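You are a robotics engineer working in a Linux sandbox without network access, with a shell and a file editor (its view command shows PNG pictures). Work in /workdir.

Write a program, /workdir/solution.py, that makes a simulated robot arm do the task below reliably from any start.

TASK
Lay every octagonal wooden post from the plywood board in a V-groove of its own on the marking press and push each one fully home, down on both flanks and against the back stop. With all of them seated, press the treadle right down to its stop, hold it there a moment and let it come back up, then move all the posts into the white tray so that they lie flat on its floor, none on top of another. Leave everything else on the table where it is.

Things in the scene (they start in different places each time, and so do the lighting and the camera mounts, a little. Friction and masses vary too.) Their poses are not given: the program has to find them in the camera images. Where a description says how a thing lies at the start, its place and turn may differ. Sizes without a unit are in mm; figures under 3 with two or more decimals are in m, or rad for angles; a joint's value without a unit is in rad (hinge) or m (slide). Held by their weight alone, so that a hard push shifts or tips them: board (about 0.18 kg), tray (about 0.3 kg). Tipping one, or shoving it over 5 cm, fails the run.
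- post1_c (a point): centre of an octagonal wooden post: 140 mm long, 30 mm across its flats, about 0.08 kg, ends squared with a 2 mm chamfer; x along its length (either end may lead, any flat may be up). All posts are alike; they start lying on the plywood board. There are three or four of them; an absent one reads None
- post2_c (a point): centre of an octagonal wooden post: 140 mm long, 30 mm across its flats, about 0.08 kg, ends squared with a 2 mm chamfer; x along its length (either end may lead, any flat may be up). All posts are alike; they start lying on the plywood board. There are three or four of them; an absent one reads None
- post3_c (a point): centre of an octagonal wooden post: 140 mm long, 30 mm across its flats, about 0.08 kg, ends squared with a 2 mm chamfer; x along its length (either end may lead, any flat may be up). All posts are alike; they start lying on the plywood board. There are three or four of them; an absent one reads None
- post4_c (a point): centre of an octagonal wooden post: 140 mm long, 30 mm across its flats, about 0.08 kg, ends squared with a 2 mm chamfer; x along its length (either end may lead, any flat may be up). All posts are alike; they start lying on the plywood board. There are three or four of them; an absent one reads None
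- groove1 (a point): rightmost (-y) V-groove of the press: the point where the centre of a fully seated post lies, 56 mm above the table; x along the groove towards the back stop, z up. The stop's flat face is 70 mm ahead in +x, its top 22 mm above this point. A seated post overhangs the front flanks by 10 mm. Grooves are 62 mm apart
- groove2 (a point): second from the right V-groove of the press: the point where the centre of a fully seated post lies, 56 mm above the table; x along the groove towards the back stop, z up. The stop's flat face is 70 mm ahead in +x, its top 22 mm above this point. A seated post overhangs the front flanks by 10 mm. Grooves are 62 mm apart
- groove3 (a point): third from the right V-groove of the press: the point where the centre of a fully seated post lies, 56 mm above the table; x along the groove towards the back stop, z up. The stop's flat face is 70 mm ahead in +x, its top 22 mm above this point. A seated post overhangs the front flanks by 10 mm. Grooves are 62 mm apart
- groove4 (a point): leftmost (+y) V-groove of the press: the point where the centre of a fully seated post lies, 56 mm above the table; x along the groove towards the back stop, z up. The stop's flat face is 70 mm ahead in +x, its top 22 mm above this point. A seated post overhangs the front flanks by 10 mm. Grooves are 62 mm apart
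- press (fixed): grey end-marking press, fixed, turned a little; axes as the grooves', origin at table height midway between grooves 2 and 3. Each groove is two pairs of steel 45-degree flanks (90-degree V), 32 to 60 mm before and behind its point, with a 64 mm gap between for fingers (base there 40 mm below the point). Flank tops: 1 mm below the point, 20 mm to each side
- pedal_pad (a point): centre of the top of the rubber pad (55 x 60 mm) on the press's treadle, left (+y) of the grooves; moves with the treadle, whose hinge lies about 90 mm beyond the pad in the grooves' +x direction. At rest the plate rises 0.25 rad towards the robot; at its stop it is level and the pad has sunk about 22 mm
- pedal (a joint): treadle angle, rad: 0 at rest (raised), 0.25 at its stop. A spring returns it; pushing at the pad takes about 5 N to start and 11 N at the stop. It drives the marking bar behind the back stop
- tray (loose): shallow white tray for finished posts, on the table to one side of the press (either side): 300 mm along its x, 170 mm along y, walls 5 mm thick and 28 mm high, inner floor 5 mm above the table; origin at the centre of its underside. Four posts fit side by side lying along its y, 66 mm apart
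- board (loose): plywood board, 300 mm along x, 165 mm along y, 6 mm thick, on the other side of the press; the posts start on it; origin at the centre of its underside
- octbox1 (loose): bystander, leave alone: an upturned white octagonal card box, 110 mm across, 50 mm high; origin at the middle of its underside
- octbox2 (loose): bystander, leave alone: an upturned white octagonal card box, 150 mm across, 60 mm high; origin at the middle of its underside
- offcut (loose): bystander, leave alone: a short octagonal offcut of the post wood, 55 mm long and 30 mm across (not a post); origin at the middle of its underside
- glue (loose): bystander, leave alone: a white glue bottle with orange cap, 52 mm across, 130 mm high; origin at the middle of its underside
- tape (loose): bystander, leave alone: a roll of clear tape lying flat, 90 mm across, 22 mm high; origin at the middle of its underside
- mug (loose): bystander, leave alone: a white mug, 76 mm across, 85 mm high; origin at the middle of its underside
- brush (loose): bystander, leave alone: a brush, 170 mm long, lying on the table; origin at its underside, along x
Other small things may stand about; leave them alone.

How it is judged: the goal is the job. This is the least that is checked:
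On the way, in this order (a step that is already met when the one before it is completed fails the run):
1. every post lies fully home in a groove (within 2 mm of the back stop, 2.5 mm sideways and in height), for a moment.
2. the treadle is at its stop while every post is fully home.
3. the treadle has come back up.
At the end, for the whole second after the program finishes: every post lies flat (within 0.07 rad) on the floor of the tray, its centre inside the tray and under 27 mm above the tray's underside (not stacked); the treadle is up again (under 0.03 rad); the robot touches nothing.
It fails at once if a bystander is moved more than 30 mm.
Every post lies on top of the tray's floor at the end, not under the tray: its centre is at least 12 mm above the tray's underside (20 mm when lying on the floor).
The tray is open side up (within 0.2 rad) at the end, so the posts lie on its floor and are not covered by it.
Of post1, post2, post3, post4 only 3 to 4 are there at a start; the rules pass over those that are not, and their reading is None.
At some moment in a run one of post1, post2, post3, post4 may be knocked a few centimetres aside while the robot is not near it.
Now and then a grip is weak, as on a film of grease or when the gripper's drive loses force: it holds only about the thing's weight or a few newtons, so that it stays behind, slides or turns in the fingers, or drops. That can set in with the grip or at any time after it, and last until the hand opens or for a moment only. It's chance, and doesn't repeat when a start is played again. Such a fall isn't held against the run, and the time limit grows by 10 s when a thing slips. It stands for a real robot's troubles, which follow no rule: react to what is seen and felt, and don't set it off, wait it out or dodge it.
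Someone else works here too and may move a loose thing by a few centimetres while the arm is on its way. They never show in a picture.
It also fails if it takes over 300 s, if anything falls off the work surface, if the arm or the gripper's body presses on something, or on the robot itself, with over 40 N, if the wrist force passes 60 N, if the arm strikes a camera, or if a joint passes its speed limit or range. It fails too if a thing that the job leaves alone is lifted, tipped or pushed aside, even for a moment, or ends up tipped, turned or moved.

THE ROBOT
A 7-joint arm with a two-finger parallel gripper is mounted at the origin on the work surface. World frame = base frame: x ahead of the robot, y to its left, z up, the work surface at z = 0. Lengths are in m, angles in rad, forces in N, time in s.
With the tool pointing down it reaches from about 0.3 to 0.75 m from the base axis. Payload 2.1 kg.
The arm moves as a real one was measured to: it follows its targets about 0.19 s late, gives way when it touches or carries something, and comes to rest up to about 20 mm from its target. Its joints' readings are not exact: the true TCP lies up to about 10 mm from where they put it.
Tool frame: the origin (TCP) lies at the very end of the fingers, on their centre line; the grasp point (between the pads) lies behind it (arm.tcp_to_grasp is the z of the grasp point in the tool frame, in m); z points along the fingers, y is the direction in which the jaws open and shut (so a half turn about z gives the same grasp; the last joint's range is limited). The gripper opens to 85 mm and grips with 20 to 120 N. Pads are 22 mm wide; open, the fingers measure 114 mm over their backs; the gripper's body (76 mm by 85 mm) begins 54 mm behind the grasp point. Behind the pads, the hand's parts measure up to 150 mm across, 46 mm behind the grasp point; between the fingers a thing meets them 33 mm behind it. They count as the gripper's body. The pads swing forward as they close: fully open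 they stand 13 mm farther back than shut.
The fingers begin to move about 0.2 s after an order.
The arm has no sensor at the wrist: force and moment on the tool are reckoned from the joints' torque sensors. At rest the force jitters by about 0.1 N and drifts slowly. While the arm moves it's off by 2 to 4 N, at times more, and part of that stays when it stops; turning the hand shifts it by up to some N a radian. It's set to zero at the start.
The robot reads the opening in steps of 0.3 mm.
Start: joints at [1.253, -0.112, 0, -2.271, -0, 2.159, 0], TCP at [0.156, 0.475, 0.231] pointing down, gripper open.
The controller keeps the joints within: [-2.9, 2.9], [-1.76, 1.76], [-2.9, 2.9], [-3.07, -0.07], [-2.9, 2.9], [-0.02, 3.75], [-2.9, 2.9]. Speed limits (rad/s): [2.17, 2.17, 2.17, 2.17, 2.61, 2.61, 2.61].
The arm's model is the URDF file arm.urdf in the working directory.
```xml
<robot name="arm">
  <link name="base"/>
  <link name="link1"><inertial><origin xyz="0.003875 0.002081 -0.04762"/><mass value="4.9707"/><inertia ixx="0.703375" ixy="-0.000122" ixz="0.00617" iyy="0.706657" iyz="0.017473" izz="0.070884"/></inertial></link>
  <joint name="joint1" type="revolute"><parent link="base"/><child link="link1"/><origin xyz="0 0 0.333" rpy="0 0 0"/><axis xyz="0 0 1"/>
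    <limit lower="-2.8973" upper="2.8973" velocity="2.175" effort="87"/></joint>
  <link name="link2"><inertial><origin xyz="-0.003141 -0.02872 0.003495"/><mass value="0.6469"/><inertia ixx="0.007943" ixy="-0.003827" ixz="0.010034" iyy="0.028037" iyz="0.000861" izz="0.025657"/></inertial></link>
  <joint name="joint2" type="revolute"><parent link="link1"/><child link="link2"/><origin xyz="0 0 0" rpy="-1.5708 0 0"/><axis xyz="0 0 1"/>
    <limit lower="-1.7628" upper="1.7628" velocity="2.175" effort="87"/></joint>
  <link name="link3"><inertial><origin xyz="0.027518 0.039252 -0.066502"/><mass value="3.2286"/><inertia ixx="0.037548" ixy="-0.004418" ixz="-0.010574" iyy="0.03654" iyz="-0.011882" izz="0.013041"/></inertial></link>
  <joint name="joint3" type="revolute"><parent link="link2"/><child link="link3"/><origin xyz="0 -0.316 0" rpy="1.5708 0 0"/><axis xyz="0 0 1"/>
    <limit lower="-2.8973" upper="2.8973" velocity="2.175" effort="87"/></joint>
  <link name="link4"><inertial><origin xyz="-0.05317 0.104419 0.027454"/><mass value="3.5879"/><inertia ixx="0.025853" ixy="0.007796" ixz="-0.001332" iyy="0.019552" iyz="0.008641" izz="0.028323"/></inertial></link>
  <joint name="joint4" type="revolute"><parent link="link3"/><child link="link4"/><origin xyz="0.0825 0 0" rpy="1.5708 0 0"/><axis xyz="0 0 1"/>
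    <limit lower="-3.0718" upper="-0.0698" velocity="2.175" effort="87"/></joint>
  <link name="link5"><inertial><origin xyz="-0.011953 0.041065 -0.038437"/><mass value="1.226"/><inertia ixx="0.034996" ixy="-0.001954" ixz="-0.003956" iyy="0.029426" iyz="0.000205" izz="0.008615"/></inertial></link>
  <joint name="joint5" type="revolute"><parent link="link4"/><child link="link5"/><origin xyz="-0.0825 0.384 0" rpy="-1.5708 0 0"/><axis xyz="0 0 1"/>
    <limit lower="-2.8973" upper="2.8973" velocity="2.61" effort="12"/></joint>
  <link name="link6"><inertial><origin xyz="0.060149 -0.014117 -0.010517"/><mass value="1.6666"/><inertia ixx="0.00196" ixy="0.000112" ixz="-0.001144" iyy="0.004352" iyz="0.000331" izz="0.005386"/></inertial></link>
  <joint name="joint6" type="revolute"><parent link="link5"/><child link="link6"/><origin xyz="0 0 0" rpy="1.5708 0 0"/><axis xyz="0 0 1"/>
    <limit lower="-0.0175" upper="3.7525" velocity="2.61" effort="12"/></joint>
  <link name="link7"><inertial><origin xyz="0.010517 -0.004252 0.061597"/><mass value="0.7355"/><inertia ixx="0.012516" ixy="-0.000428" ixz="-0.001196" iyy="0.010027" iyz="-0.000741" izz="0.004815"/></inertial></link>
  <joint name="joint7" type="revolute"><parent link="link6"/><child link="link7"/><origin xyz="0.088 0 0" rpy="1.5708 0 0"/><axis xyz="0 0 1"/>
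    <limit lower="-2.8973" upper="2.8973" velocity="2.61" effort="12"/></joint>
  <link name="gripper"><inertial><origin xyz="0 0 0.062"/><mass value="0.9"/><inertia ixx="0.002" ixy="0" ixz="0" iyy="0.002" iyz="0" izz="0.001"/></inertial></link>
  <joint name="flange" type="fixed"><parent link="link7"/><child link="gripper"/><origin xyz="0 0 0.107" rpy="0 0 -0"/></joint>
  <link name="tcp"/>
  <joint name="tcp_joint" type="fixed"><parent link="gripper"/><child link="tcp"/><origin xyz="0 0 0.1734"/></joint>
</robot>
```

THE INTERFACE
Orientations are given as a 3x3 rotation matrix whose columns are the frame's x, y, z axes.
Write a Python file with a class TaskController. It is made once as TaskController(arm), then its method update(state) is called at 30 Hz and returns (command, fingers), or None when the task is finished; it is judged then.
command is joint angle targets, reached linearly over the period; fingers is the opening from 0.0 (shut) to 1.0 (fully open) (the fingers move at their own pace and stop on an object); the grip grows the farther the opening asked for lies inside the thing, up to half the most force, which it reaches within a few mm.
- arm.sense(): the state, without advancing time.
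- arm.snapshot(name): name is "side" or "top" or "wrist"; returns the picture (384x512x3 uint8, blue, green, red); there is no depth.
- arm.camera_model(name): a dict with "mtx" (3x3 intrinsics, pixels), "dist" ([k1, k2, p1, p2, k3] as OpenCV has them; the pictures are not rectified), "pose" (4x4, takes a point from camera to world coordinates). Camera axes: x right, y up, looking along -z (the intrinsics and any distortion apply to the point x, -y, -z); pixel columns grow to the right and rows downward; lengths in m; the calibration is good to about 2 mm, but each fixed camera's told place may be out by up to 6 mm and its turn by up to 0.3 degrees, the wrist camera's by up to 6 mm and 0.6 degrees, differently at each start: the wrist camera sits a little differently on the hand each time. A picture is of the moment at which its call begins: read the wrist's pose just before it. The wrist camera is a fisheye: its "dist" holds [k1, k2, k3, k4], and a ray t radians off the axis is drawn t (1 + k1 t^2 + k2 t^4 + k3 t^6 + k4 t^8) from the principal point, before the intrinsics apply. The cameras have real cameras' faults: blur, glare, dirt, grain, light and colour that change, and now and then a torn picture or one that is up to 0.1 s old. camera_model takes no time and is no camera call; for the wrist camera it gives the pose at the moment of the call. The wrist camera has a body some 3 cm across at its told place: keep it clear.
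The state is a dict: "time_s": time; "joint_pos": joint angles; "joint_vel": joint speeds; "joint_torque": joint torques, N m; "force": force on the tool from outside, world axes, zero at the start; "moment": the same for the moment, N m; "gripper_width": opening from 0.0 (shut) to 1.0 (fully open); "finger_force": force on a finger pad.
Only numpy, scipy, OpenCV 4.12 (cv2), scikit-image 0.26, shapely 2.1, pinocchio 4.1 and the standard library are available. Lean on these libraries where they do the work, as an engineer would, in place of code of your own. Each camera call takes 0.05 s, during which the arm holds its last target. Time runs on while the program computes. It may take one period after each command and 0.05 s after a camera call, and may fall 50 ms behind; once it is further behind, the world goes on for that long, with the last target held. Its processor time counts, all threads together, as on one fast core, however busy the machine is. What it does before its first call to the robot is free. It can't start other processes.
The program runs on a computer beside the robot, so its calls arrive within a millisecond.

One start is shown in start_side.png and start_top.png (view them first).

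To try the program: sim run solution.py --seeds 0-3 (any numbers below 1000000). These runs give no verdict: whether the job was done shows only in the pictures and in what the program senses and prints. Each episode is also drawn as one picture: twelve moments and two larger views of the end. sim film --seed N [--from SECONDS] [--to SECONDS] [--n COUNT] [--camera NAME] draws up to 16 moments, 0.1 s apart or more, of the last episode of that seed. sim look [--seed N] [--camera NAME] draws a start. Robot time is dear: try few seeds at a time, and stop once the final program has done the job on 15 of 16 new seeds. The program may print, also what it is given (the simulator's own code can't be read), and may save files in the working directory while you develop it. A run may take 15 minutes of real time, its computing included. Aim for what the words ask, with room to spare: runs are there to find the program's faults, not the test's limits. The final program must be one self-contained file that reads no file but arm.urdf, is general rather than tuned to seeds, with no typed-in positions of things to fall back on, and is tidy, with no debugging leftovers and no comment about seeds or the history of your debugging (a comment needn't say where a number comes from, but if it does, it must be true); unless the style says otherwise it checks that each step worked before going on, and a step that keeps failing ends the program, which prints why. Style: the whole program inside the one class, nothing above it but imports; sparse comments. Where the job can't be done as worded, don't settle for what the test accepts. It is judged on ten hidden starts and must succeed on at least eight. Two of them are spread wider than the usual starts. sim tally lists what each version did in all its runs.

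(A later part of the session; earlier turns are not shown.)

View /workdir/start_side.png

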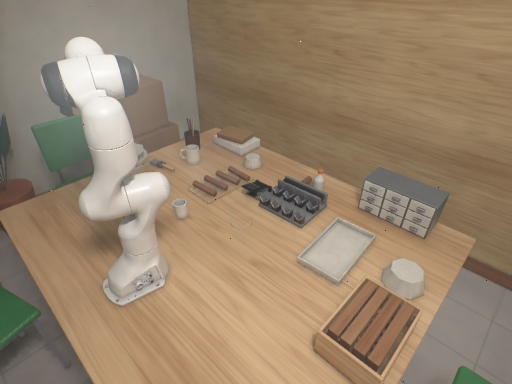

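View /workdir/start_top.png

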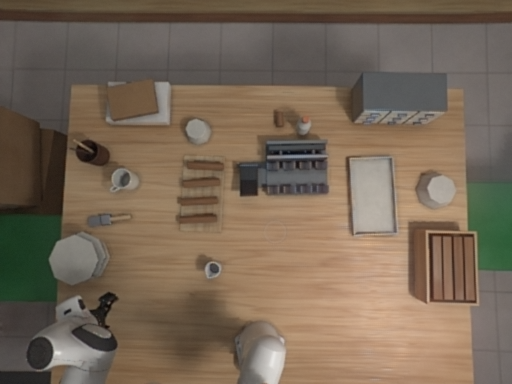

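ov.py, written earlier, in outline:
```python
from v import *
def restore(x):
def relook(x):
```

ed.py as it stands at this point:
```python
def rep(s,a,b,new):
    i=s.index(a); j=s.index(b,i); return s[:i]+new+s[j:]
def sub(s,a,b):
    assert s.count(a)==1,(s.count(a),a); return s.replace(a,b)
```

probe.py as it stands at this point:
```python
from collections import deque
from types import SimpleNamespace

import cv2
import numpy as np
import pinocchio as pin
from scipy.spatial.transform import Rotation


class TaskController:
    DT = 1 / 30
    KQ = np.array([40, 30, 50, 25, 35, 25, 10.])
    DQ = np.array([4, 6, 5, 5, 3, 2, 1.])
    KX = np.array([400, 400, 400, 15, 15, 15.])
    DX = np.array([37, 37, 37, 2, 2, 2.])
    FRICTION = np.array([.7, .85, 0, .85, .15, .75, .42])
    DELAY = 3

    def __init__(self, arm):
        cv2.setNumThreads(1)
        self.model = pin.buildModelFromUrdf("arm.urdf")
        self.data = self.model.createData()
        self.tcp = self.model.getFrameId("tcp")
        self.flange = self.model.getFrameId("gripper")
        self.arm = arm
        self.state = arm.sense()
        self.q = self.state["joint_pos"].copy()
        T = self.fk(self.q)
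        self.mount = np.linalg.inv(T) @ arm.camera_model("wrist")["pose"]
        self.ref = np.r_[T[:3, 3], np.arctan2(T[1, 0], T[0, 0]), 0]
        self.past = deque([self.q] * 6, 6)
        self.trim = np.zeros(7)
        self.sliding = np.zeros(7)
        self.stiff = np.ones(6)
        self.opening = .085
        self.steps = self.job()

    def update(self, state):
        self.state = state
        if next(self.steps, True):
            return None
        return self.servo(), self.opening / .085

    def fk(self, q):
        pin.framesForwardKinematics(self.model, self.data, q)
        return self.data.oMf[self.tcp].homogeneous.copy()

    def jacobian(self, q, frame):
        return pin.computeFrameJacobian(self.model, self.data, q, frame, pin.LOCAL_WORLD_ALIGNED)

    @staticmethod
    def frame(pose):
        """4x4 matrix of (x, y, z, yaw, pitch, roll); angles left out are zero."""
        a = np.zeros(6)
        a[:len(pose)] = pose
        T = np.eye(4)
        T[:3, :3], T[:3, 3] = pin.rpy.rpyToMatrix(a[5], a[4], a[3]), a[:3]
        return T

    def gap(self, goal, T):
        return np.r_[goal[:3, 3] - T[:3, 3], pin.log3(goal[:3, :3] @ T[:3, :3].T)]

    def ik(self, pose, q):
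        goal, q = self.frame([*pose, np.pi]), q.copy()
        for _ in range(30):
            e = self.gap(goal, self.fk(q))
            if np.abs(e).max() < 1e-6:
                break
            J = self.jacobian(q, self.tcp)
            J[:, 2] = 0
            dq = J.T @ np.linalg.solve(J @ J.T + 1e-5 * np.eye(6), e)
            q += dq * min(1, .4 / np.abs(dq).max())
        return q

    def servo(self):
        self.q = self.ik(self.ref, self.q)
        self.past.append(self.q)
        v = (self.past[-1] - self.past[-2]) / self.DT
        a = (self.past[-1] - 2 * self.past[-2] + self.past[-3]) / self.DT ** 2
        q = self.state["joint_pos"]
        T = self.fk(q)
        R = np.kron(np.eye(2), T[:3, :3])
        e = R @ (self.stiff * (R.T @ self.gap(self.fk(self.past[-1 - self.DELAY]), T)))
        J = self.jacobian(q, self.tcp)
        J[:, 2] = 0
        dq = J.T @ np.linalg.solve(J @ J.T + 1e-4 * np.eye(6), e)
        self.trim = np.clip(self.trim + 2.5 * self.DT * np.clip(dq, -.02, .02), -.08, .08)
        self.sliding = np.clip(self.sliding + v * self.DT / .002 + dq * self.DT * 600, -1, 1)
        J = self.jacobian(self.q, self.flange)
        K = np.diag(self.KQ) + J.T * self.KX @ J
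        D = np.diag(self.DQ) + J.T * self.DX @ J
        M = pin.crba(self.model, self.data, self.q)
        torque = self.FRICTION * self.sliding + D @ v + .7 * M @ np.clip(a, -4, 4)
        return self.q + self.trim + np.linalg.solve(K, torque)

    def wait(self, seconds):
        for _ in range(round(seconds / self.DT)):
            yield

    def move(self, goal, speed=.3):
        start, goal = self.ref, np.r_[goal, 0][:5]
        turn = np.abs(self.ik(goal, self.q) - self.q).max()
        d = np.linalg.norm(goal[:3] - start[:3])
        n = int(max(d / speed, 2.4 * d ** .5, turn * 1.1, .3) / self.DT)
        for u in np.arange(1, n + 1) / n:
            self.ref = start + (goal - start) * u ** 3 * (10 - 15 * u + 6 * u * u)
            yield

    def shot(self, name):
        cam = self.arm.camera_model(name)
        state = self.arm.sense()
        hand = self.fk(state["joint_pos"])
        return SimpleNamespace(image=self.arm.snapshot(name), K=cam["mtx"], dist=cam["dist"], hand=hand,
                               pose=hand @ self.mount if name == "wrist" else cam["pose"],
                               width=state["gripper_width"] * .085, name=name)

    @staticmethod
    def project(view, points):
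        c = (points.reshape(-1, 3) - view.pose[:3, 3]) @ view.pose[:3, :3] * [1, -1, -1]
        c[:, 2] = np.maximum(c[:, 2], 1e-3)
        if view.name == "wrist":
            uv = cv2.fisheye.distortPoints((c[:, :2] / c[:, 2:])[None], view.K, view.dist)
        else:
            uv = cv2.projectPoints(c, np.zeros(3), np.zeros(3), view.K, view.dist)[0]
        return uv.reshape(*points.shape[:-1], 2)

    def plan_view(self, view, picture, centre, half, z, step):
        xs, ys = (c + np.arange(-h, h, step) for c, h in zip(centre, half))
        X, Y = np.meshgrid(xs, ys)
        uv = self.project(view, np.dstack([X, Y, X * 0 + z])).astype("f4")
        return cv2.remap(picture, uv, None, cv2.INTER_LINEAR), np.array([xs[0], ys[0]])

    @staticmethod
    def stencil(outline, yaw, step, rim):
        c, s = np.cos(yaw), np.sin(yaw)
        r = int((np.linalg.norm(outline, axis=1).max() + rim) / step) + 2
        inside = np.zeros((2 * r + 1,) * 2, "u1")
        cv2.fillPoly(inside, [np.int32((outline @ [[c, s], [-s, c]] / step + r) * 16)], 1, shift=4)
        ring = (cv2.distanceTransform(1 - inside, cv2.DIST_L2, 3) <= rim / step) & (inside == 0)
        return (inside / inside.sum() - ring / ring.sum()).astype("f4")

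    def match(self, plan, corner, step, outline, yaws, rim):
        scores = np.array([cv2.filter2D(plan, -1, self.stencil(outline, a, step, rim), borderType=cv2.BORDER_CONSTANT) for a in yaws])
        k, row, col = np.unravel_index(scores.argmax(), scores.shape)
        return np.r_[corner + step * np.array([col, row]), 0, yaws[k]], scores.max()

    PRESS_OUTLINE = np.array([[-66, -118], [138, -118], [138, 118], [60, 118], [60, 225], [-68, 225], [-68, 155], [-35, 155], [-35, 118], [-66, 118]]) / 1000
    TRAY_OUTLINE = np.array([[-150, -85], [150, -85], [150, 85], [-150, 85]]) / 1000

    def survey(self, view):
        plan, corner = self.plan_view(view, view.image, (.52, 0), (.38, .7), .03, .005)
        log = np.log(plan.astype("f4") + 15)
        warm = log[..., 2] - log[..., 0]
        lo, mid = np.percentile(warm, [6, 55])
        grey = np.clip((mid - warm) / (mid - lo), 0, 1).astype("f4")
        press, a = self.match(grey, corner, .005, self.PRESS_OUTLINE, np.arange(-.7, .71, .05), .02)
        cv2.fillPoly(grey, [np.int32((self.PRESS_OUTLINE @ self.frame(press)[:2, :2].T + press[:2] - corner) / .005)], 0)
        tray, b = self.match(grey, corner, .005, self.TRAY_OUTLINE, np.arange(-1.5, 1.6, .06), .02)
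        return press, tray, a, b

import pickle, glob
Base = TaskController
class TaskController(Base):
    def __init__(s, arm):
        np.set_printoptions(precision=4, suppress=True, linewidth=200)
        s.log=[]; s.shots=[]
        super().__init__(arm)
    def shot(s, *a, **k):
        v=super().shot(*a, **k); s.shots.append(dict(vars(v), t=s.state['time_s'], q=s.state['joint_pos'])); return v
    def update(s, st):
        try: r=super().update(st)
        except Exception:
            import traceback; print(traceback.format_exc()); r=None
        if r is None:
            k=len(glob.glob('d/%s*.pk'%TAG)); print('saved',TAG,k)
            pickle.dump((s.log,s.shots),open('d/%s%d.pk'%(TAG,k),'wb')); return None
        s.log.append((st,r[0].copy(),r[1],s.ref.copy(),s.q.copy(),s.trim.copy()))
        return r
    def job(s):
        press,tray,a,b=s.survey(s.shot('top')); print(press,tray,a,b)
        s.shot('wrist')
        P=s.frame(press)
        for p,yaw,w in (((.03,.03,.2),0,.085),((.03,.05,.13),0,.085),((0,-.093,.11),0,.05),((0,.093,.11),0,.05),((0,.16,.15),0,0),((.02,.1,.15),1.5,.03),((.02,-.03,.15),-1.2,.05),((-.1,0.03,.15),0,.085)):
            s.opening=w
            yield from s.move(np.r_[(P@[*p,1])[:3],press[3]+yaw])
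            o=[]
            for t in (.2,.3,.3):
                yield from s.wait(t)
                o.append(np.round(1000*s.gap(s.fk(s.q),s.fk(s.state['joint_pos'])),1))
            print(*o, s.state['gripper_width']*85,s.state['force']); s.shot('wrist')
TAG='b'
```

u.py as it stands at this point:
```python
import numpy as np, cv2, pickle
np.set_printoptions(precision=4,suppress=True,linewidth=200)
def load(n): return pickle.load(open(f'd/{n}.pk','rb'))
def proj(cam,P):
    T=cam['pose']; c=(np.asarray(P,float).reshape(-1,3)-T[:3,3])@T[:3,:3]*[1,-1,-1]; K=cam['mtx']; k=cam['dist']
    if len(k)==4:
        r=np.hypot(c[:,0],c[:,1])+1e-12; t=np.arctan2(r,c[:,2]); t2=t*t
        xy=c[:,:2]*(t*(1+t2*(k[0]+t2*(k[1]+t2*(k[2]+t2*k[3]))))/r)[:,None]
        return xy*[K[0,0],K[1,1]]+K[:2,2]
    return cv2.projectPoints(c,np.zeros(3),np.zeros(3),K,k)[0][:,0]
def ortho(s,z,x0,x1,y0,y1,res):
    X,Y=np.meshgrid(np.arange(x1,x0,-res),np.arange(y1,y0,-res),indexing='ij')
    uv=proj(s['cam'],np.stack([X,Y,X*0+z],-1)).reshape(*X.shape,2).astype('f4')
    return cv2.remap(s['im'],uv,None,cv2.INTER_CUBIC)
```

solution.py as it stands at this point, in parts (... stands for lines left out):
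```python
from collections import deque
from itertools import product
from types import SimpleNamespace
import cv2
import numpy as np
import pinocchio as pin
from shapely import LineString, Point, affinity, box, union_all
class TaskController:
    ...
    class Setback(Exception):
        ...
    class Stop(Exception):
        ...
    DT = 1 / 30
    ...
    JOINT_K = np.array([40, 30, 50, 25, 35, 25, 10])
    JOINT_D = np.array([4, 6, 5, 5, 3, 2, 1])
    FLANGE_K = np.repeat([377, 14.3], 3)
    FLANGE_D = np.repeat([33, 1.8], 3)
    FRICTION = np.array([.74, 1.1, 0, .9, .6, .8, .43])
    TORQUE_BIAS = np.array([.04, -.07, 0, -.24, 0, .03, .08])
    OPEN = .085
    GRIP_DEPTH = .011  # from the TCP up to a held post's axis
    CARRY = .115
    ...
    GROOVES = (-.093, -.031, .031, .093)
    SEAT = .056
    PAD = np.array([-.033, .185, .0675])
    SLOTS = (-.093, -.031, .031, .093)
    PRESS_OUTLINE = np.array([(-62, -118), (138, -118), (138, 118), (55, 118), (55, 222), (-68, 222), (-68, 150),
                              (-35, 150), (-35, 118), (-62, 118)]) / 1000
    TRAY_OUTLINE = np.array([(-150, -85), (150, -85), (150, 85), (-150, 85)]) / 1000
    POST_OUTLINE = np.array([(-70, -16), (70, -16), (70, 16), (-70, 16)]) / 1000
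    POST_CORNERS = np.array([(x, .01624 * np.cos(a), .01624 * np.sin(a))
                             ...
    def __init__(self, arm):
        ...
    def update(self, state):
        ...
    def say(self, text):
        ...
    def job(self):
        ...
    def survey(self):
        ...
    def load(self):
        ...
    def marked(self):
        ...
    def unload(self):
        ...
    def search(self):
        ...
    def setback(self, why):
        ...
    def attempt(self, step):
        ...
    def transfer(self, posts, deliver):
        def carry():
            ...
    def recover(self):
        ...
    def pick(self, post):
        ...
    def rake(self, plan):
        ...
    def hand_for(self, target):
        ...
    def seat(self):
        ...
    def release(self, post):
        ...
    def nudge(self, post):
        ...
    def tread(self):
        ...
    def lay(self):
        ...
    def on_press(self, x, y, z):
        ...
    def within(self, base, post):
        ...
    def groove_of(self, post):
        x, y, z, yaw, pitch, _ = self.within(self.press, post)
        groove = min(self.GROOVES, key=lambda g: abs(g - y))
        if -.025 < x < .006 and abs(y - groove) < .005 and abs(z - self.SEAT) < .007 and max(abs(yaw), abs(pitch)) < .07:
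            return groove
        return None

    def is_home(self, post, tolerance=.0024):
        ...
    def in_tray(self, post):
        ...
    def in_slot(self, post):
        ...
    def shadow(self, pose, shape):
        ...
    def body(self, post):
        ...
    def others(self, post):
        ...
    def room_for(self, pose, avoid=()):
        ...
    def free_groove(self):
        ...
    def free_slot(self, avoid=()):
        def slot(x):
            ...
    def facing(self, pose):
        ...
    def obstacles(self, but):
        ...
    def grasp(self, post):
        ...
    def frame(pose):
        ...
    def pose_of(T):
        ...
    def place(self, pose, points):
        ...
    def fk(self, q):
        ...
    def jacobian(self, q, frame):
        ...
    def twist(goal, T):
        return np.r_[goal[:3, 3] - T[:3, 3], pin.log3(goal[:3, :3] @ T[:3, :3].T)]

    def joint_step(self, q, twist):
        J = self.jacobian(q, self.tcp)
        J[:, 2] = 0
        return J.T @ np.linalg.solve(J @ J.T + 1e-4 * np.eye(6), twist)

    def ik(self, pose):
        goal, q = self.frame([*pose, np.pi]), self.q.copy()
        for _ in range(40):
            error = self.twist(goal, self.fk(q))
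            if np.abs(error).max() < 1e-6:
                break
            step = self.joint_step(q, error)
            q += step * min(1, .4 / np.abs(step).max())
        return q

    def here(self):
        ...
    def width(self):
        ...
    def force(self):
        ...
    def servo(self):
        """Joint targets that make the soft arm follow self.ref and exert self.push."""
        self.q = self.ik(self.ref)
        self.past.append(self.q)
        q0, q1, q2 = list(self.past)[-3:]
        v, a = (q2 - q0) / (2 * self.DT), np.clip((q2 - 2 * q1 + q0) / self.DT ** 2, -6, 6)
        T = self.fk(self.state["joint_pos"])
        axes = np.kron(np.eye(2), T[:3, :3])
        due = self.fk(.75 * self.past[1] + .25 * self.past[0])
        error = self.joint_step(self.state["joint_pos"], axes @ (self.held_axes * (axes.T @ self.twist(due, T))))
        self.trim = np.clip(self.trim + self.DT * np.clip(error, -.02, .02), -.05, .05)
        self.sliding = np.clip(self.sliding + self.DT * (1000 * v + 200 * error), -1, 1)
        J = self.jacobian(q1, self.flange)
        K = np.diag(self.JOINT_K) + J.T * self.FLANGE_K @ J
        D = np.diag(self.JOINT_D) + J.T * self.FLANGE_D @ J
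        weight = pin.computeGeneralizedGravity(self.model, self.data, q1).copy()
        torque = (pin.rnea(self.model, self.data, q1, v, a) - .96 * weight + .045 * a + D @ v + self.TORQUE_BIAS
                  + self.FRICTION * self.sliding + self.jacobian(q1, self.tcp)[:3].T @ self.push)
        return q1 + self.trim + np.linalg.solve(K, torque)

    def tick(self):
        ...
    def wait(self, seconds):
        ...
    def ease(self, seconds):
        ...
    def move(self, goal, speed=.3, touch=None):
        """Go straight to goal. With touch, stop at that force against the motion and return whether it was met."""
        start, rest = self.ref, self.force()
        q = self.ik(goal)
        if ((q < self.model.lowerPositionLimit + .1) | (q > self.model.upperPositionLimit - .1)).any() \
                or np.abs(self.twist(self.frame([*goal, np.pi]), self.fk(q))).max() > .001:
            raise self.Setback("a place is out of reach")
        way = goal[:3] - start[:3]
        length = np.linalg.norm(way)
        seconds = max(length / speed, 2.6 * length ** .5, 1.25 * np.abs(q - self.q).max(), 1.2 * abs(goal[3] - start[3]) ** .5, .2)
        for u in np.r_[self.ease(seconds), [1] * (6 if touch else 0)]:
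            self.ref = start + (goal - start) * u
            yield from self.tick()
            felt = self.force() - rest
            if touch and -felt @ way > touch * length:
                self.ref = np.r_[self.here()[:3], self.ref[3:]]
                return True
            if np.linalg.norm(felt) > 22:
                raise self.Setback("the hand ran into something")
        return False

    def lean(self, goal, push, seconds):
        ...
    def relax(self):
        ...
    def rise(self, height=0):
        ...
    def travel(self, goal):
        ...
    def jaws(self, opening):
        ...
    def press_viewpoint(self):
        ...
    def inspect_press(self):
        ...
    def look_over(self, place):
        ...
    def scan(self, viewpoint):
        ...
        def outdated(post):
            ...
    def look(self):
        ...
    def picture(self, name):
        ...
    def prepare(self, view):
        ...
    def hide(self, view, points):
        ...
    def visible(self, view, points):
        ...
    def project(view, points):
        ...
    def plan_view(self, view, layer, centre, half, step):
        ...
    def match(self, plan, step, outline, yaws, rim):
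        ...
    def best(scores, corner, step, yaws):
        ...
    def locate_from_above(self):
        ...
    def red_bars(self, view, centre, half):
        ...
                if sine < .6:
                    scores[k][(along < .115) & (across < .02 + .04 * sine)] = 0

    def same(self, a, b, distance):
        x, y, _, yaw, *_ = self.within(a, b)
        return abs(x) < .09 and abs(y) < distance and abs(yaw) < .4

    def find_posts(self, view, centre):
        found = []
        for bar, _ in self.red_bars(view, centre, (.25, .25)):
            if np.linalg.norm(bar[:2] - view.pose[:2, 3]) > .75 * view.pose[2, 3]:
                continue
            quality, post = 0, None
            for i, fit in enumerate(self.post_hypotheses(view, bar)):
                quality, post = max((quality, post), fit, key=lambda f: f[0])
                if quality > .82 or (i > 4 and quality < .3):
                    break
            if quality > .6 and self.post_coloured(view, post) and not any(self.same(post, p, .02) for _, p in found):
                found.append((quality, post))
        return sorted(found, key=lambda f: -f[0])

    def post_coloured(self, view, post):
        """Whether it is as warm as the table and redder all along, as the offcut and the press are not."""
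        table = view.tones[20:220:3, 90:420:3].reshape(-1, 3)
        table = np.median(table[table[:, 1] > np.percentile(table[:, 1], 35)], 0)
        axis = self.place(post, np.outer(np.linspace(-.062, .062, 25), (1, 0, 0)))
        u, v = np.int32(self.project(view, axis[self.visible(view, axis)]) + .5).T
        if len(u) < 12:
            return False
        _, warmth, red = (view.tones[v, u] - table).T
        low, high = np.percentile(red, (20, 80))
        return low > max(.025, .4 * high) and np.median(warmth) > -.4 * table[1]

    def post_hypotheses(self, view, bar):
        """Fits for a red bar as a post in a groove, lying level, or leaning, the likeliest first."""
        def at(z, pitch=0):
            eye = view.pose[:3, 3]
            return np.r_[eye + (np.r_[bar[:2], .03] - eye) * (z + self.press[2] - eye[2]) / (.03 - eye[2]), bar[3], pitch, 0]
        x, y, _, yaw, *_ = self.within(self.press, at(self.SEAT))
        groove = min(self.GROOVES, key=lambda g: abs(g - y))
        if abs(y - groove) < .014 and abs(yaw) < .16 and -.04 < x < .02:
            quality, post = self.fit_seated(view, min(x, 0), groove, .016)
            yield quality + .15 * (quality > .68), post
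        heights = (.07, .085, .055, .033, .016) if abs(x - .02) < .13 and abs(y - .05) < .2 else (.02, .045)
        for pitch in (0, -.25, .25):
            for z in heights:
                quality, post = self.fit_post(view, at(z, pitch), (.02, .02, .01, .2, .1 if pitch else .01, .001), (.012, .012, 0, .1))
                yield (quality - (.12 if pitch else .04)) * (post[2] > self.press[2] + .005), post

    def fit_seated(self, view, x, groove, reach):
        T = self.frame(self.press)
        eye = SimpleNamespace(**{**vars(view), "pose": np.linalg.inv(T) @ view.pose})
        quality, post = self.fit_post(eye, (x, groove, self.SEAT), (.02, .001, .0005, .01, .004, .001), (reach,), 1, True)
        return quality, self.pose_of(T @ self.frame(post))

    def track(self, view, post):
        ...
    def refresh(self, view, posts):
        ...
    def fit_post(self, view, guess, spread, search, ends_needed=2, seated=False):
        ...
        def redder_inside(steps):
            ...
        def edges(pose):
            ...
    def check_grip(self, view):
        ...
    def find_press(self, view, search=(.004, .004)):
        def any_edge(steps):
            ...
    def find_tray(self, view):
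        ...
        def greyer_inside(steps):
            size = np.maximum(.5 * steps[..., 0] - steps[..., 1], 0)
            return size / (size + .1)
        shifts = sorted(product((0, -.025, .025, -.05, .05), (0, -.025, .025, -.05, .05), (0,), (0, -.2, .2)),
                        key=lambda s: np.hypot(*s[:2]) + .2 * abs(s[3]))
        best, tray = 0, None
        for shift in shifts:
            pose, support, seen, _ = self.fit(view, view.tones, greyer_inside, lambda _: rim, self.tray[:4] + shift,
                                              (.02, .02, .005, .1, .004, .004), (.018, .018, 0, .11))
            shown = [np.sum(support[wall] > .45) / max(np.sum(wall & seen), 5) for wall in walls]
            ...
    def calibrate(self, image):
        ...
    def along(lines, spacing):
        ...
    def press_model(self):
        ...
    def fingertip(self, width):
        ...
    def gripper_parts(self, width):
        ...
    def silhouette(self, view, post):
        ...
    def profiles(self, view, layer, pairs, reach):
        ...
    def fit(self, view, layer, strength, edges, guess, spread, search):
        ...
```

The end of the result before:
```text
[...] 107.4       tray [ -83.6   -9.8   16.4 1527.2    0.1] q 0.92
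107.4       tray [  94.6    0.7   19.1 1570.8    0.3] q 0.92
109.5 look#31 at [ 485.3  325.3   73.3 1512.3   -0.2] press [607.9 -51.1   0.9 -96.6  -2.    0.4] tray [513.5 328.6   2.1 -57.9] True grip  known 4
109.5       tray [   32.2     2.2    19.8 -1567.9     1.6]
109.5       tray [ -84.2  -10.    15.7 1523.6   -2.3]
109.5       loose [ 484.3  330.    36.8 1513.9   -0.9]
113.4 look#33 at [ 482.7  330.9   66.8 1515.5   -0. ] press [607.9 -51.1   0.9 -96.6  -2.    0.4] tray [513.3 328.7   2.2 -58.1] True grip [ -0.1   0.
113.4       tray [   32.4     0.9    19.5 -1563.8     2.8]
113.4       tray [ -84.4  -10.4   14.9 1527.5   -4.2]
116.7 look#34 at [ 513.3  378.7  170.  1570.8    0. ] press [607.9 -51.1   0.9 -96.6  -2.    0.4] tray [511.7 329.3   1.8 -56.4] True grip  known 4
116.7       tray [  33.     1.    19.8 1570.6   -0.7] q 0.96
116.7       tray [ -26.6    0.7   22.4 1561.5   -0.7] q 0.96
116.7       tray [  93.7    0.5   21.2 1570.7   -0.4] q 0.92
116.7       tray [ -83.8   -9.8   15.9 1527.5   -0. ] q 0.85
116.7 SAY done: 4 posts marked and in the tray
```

```bash
cd /workdir; python3 - <<'E'
from ov import *
import pickle,io
ims=panel(load('f_2')[1][22],22,z=1.6)+panel(load('f_1')[1][30],30,z=1.6)+panel(load('f_1')[1][34],34,z=1.6)+panel(load('f_3')[1][24],24,z=1.6)
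# recover the truncated pickle
class U(pickle._Unpickler): pass
u=U(open('d/f_5.pk','rb'))
try: u.load()
except Exception as e: print(repr(e)[:80])
sh=[v for v in u.memo.values() if isinstance(v,dict) and 'image' in v and 'kind' in v]
log=[v for v in u.memo.values() if isinstance(v,list) and len(v)>3000][0]
print(len(sh),[(i,round(x['t'])) for i,x in enumerate(sh) if 'scan' in x][:12])
pickle.dump((log[:4000],sh[:50]),open('d/f_5b.pk','wb'))
k=[i for i,x in enumerate(sh) if 'scan' in x and x['t']>125][0]
ims+=panel(sh[k],k,z=1.6)+panel(sh[k+1],k+1,z=1.6)
sheet(ims,4)
E
rm d/f_5.pk; mv d/f_5b.pk d/f_5.pk
```

View /workdir/m.png

```text
EOFError()
94 [(3, 6), (11, 33), (18, 58), (19, 67), (23, 82), (24, 85), (37, 129), (38, 130), (39, 132), (40, 135), (41, 137), (42, 140)]
```

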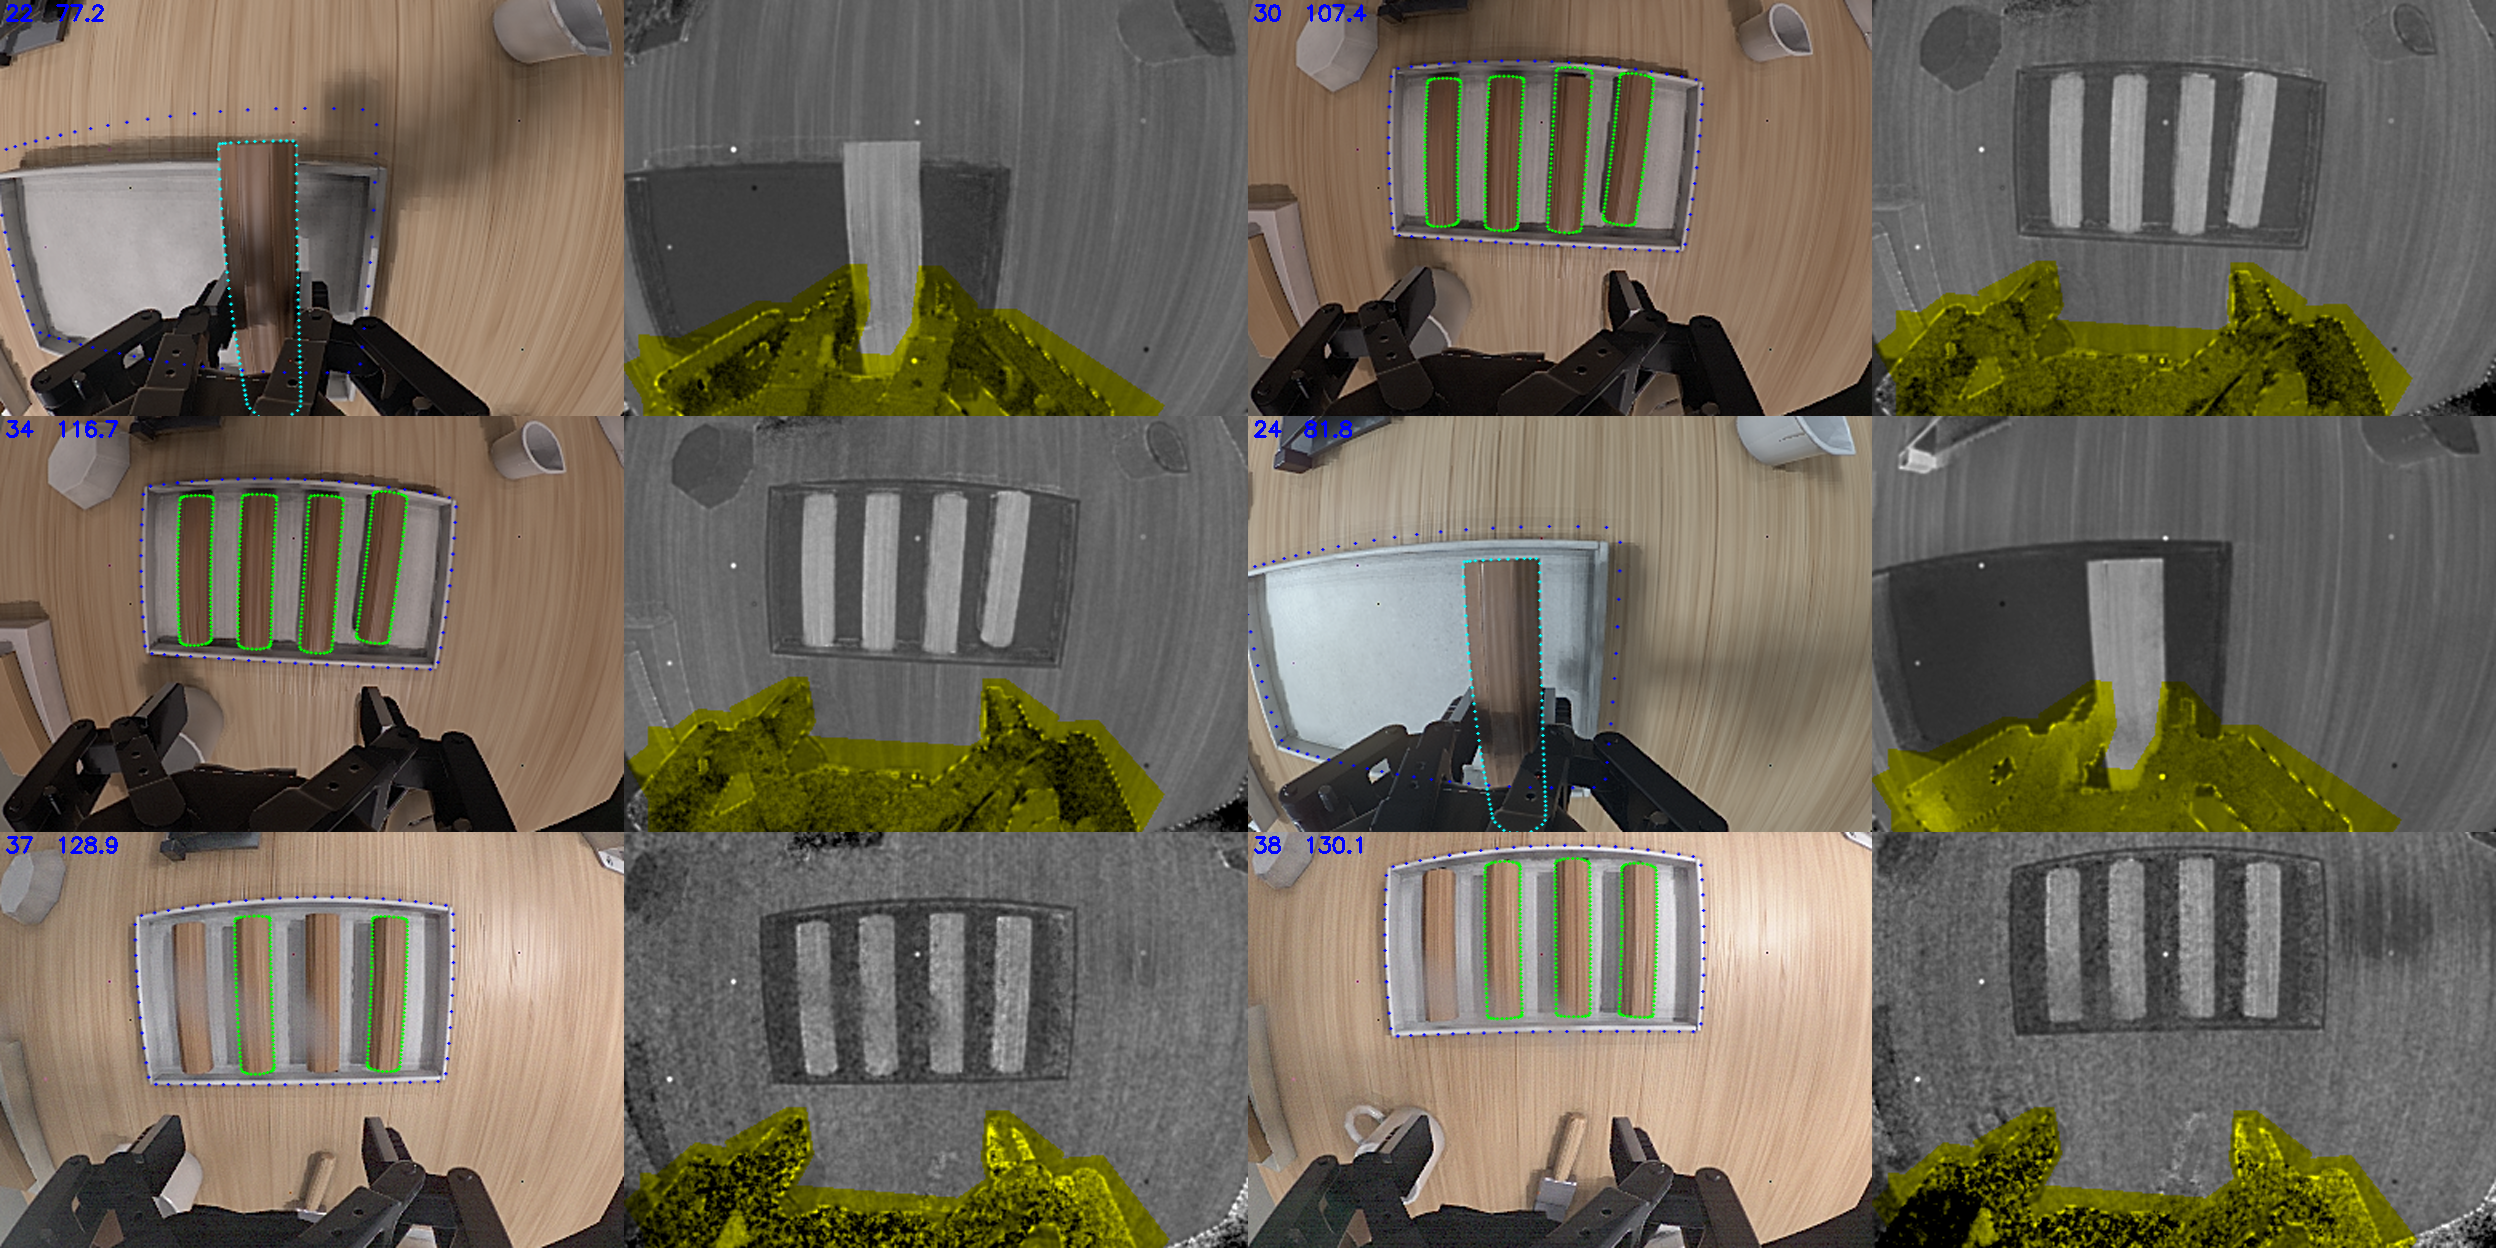

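```bash
cd /workdir; python3 - <<'E'
from ov import *
np.set_printoptions(precision=2,suppress=True)
f=c.fit
def g(*a):
    r=f(*a); x,y=r[3][:,:2].T
    if len(x)>100 and abs(x).max()>.14: print(r[0]*1000,[(r[1][w&r[2]].round(1)) for w in (x>.1499,x<-.1499)]); 
    return r
for n,i in (('f_3',24),('f_2',22),('f_5',22)):
    x=load(n)[1][i]; v=restore(x); c.ref=c.pose_of(v.hand)[:5]; print(c.within(c.tray,c.ref))
    c.picture=lambda n:v; c.wait=lambda t:iter(()); list(c.look()); print(c.tray_seen)
    if n=='f_3':
        cnt=[0]
        def h(*a):
            cnt[0]+=1
            return g(*a) if cnt[0]<5 else f(*a)
        c.fit=h; c.find_tray(v); c.fit=f
E
```

```text
[-0.1   0.    0.06 -1.57 -0.    0.  ]
False
[558.58 359.31  -0.49 -20.49   0.07   0.9 ] [array([0.7, 0.7, 0.7, 0.8, 0.7, 0.8, 0.8, 0.8, 0.8, 0.8, 0.8, 0.8, 0.8, 0.8, 0.8, 0.8, 0.8, 0.8, 0.8, 0.8, 0.8]), array([0.3, 0.4, 0.3, 0.3, 0.4, 0.4, 0.4, 0.4, 0.4, 0.5, 0.4, 0. ])]
[558.45 342.    -0.91 -36.07   0.03  -0.02] [array([0.3, 0.4, 0.7, 0.7, 0.8, 0.8, 0.8, 0.7, 0.8, 0.8, 0.8, 0.8, 0.8, 0.8, 0.8, 0.8, 0.8, 0.8, 0.8, 0.8, 0.8]), array([0.4, 0.3, 0.3, 0.4, 0.4, 0.4, 0.4, 0.4, 0.4, 0.4, 0.1, 0.4, 0.4])]
[558.57 359.32  -0.5  -20.32   0.08   0.97] [array([0.7, 0.7, 0.8, 0.8, 0.7, 0.8, 0.8, 0.8, 0.8, 0.8, 0.8, 0.8, 0.8, 0.8, 0.8, 0.8, 0.8, 0.8, 0.8, 0.8, 0.8]), array([0.3, 0.4, 0.3, 0.3, 0.4, 0.4, 0.4, 0.4, 0.4, 0.5, 0.4, 0. ])]
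[500.01 360.59   2.87 -20.87  -0.11   0.41] [array([0.2, 0.6, 0.6, 0.5, 0.5, 0.5, 0.5, 0.6, 0.6, 0.6, 0.6, 0.5, 0.5, 0.6, 0.6, 0.5, 0.5, 0.6, 0.5, 0. ]), array([0.3, 0.3, 0.4, 0.5, 0.4, 0.3, 0.3, 0.3, 0.3, 0.3, 0.4, 0.3, 0.4, 0.3, 0.2])]
[-0.1   0.    0.06 -1.57 -0.    0.  ]
False
[-0.1   0.    0.06 -1.57 -0.    0.  ]
False
```

```bash
cd /workdir; python3 - <<'E'
from ed import *
s=open('solution.py').read()
s=sub(s,"(.018, .018, 0, .11))\n            shown","(.018, .018, .008, .11))\n            shown")
s=rep(s,"    def find_posts","    def post_coloured",'''    def find_posts(self, view, centre):
        """(quality, pose) of the posts wholly in sight, best first. Known ones need not pass the colour test."""
        found = []
        for bar, _ in self.red_bars(view, centre, (.25, .25)):
            if np.linalg.norm(bar[:2] - view.pose[:2, 3]) > .75 * view.pose[2, 3]:
                continue
            quality, post = 0, None
            for i, fit in enumerate(self.post_hypotheses(view, bar)):
                quality, post = max((quality, post), fit, key=lambda f: f[0])
                if quality > .82 or (i > 4 and quality < .3):
                    break
            if quality > .6 and not any(self.same(post, p, .02) for _, p in found):
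                expected = quality > .75 and (self.in_tray(post) or self.groove_of(post) is not None)
                if expected or self.post_coloured(view, post):
                    found.append((quality, post))
        return sorted(found, key=lambda f: -f[0])

''')
s=sub(s," Known ones need not pass the colour test.","")
s=sub(s,"return low > max(.025, .4 * high) and","return np.median(red) > .03 and low > .3 * high and")
s=rep(s,"        heights = (.07","    def fit_seated",'''        over_press = abs(x - .02) < .13 and abs(y - .05) < .2
        if not over_press:
            for z in (.021, .016):
                quality, post = self.fit_post(view, at(z), (.02, .02, .002, .2, .005, .001), (.012, .012, 0, .1))
                yield quality * (abs(post[2] - self.press[2] - .019) < .01), post
        for pitch in (0, -.25, .25):
            for z in (.07, .085, .055, .033, .016) if over_press else (.025, .045):
                quality, post = self.fit_post(view, at(z, pitch), (.02, .02, .01, .2, .1 if pitch else .01, .001), (.012, .012, 0, .1))
                handicap = .12 if pitch or not over_press else .04
                yield (quality - handicap) * (post[2] > self.press[2] + .005), post

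''')
s=sub(s,'''        q = self.ik(goal)
        if ((q < self.model.lowerPositionLimit + .1) | (q > self.model.upperPositionLimit - .1)).any() \\
                or np.abs(self.twist(self.frame([*goal, np.pi]), self.fk(q))).max() > .001:
''','''        path = [self.ik(start, self.q)]
        for u in (.25, .5, .75, 1):
            path.append(self.ik(start + (goal - start) * u, path[-1]))
        if (np.any(path < self.model.lowerPositionLimit + .1) or np.any(path > self.model.upperPositionLimit - .1)
                or np.abs(self.twist(self.frame([*goal, np.pi]), self.fk(path[-1]))).max() > .001):
''')
s=sub(s,"        seconds = max(length / speed, 2.6 * length ** .5, 1.25 * np.abs(q - self.q).max(), 1.2 * abs(goal[3] - start[3]) ** .5, .2)",
"        turn = 4 * np.abs(np.diff(path, axis=0)).max()\n        seconds = max(length / speed, 2.6 * length ** .5, 1.4 * turn, 1.2 * turn ** .5, .2)")
s=sub(s,"    def ik(self, pose):\n        goal, q = self.frame([*pose, np.pi]), self.q.copy()","    def ik(self, pose, seed):\n        goal, q = self.frame([*pose, np.pi]), seed.copy()")
s=sub(s,"self.q = self.ik(self.ref)","self.q = self.ik(self.ref, self.q)")
s=sub(s,"if -.025 < x < .006","if -.036 < x < .006")
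open('solution.py','w').write(s)
d=open('dev.txt').read()
d=sub(d,"            pickle.dump((s.log,s.shots),","            for x in s.shots: x['image']=cv2.imencode('.png',x['image'])[1]\n            pickle.dump((s.log,s.shots[:110]),")
open('dev.txt','w').write(d)
u=open('u.py').read()
u=sub(u,"def load(n): return pickle.load(open(f'd/{n}.pk','rb'))","def load(n):\n    r=pickle.load(open(f'd/{n}.pk','rb'))\n    for x in r[1]:\n        if 'image' in x and x['image'].ndim<3: x['image']=cv2.imdecode(x['image'],1)\n    return r")
open('u.py','w').write(u)
E
cat > t4.py <<'E'
from ov import *
np.set_printoptions(precision=0,suppress=True)
import glob
for n in sys.argv[1:]:
  for i,x in enumerate(load(n)[1][:60]):
    if x['kind']!='look': continue
    v=restore(x); c.ref=c.pose_of(v.hand)[:5]; c.picture=lambda n:v; c.wait=lambda t:iter(())
    try: list(c.look())
    except c.Setback as e: print(n,i,e)
    if (np.abs(c.within(c.tray, c.ref)[:2]) < (.19, .11)).all() and not c.tray_seen: print(n,i,'TRAY UNSEEN')
    if 'scan' in x:
        F=c.find_posts(v,x['scan'][0])
        print(n,i,' '.join('%s%.2f/z%.0f'%('G' if c.groove_of(p) is not None else 'T' if c.in_tray(p) else 'L',q,(p[2]-c.press[2])*1000) for q,p in F))
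E
python3 t4.py e_0 e_1 f_0 f_1 f_2 f_3 f_4 f_5 2>&1
```

```text
e_0 3 L1.00/z20 L1.00/z21 L1.00/z21 L1.00/z21
e_0 16 G1.15/z56 G1.15/z56 G1.15/z56 G1.14/z56
e_0 17 G1.15/z56 G1.15/z56 G1.15/z56 G1.14/z56
e_0 18 G1.15/z56 G1.15/z56 G1.15/z56 G1.15/z56
e_0 31 T1.00/z20 T1.00/z21 T1.00/z19 T0.93/z20
e_1 3 L1.00/z21 L1.00/z21 L1.00/z21 L1.00/z21
e_1 16 G1.15/z56 G1.15/z56 G1.15/z56 G1.15/z56
e_1 17 G1.15/z56 G1.15/z56 G1.15/z56 G1.15/z56
e_1 18 G1.15/z56 G1.15/z56 G1.15/z56 G1.15/z56
e_1 19 G1.15/z56 G1.15/z56 G1.15/z56 G1.15/z56
e_1 20 G1.15/z56 G1.15/z56 G1.15/z56 G1.15/z56
e_1 34 T1.00/z22 T1.00/z21 T1.00/z22 T1.00/z21
f_0 3 L1.00/z21 L1.00/z19 L1.00/z21 L1.00/z21
f_0 16 G1.15/z56 G1.15/z56 G1.15/z56 G1.15/z56
f_0 17 G1.15/z56 G1.15/z56 G1.15/z56 G1.15/z56
f_0 31 T1.00/z20 T1.00/z19 T1.00/z20 T1.00/z20
f_1 3 L1.00/z20 L1.00/z21 L1.00/z20 L1.00/z21
f_1 16 G1.15/z56 G1.15/z56 G1.15/z56 G1.15/z56
f_1 17 G1.15/z56 G1.15/z56 G1.15/z56 G1.15/z56
f_1 30 T1.00/z21 T1.00/z20 T0.96/z21 T0.90/z18
f_1 34 T1.00/z21 T0.95/z22 T0.93/z21 T0.93/z20
f_2 3 L1.00/z20 L1.00/z21 L1.00/z20 L1.00/z21
f_2 5 L1.00/z20 L1.00/z21 L1.00/z21 L1.00/z20
f_2 18 G1.15/z56 G1.15/z56 G1.15/z56 G1.15/z56
f_2 19 G1.15/z56 G1.15/z56 G1.15/z56 G1.14/z56
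f_2 23 G1.15/z56 G1.15/z56 G1.15/z56 G1.15/z56
f_2 24 
f_2 33 G1.15/z56 G1.15/z56
f_2 40 T1.00/z20 T1.00/z22 T1.00/z20 T0.93/z21
f_3 3 L1.00/z20 L1.00/z20 L1.00/z21 L1.00/z20
f_3 16 G1.15/z56 G1.15/z56 G1.15/z56 G1.15/z56
f_3 20 G1.15/z56 G1.15/z56 G1.15/z56 G1.15/z56
f_3 21 G1.15/z56 G1.15/z56 G1.15/z56 G1.15/z56
f_3 25 G1.15/z56 G1.15/z56 G1.15/z56 G1.15/z56
f_3 26 
f_3 39 T1.00/z19 T1.00/z20 T1.00/z19 T0.99/z21
f_4 3 L1.00/z21 L1.00/z22 L1.00/z21 L1.00/z21
f_4 16 G1.15/z56 G1.15/z56 G1.15/z56 G1.05/z56
f_4 17 G1.15/z56 G1.15/z56 G1.15/z56 G1.09/z56
f_4 23 G1.15/z56 G1.15/z56 G1.15/z56
f_4 33 T1.00/z20 T1.00/z21 T1.00/z20 T1.00/z21
f_5 3 L1.00/z21 L1.00/z21 L0.98/z21 L0.97/z21
f_5 11 L1.00/z21 L1.00/z20
f_5 18 G1.15/z56 G1.15/z56 G1.14/z56 G1.12/z56
f_5 19 G1.15/z56 G1.15/z56 G1.14/z56 G0.91/z62
f_5 23 G1.15/z56 G1.15/z56 G1.12/z56 L0.83/z63
f_5 24 
f_5 37 T1.00/z20 T1.00/z21 T1.00/z21 T0.99/z21
f_5 38 T1.00/z19 T1.00/z21 T1.00/z21 T1.00/z22
f_5 39 
f_5 40 
f_5 41 T1.00/z20 T1.00/z22 T1.00/z21 T1.00/z22
f_5 42 
f_5 43 
f_5 44 T1.00/z21 T1.00/z22 T1.00/z21
f_5 45 
f_5 46 
f_5 47 T1.00/z19 T1.00/z20 T1.00/z20 T1.00/z21
f_5 48 T1.00/z20 T1.00/z21 T1.00/z21 T1.00/z21
f_5 49 T1.00/z20 T1.00/z19 T1.00/z21 T1.00/z21
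```

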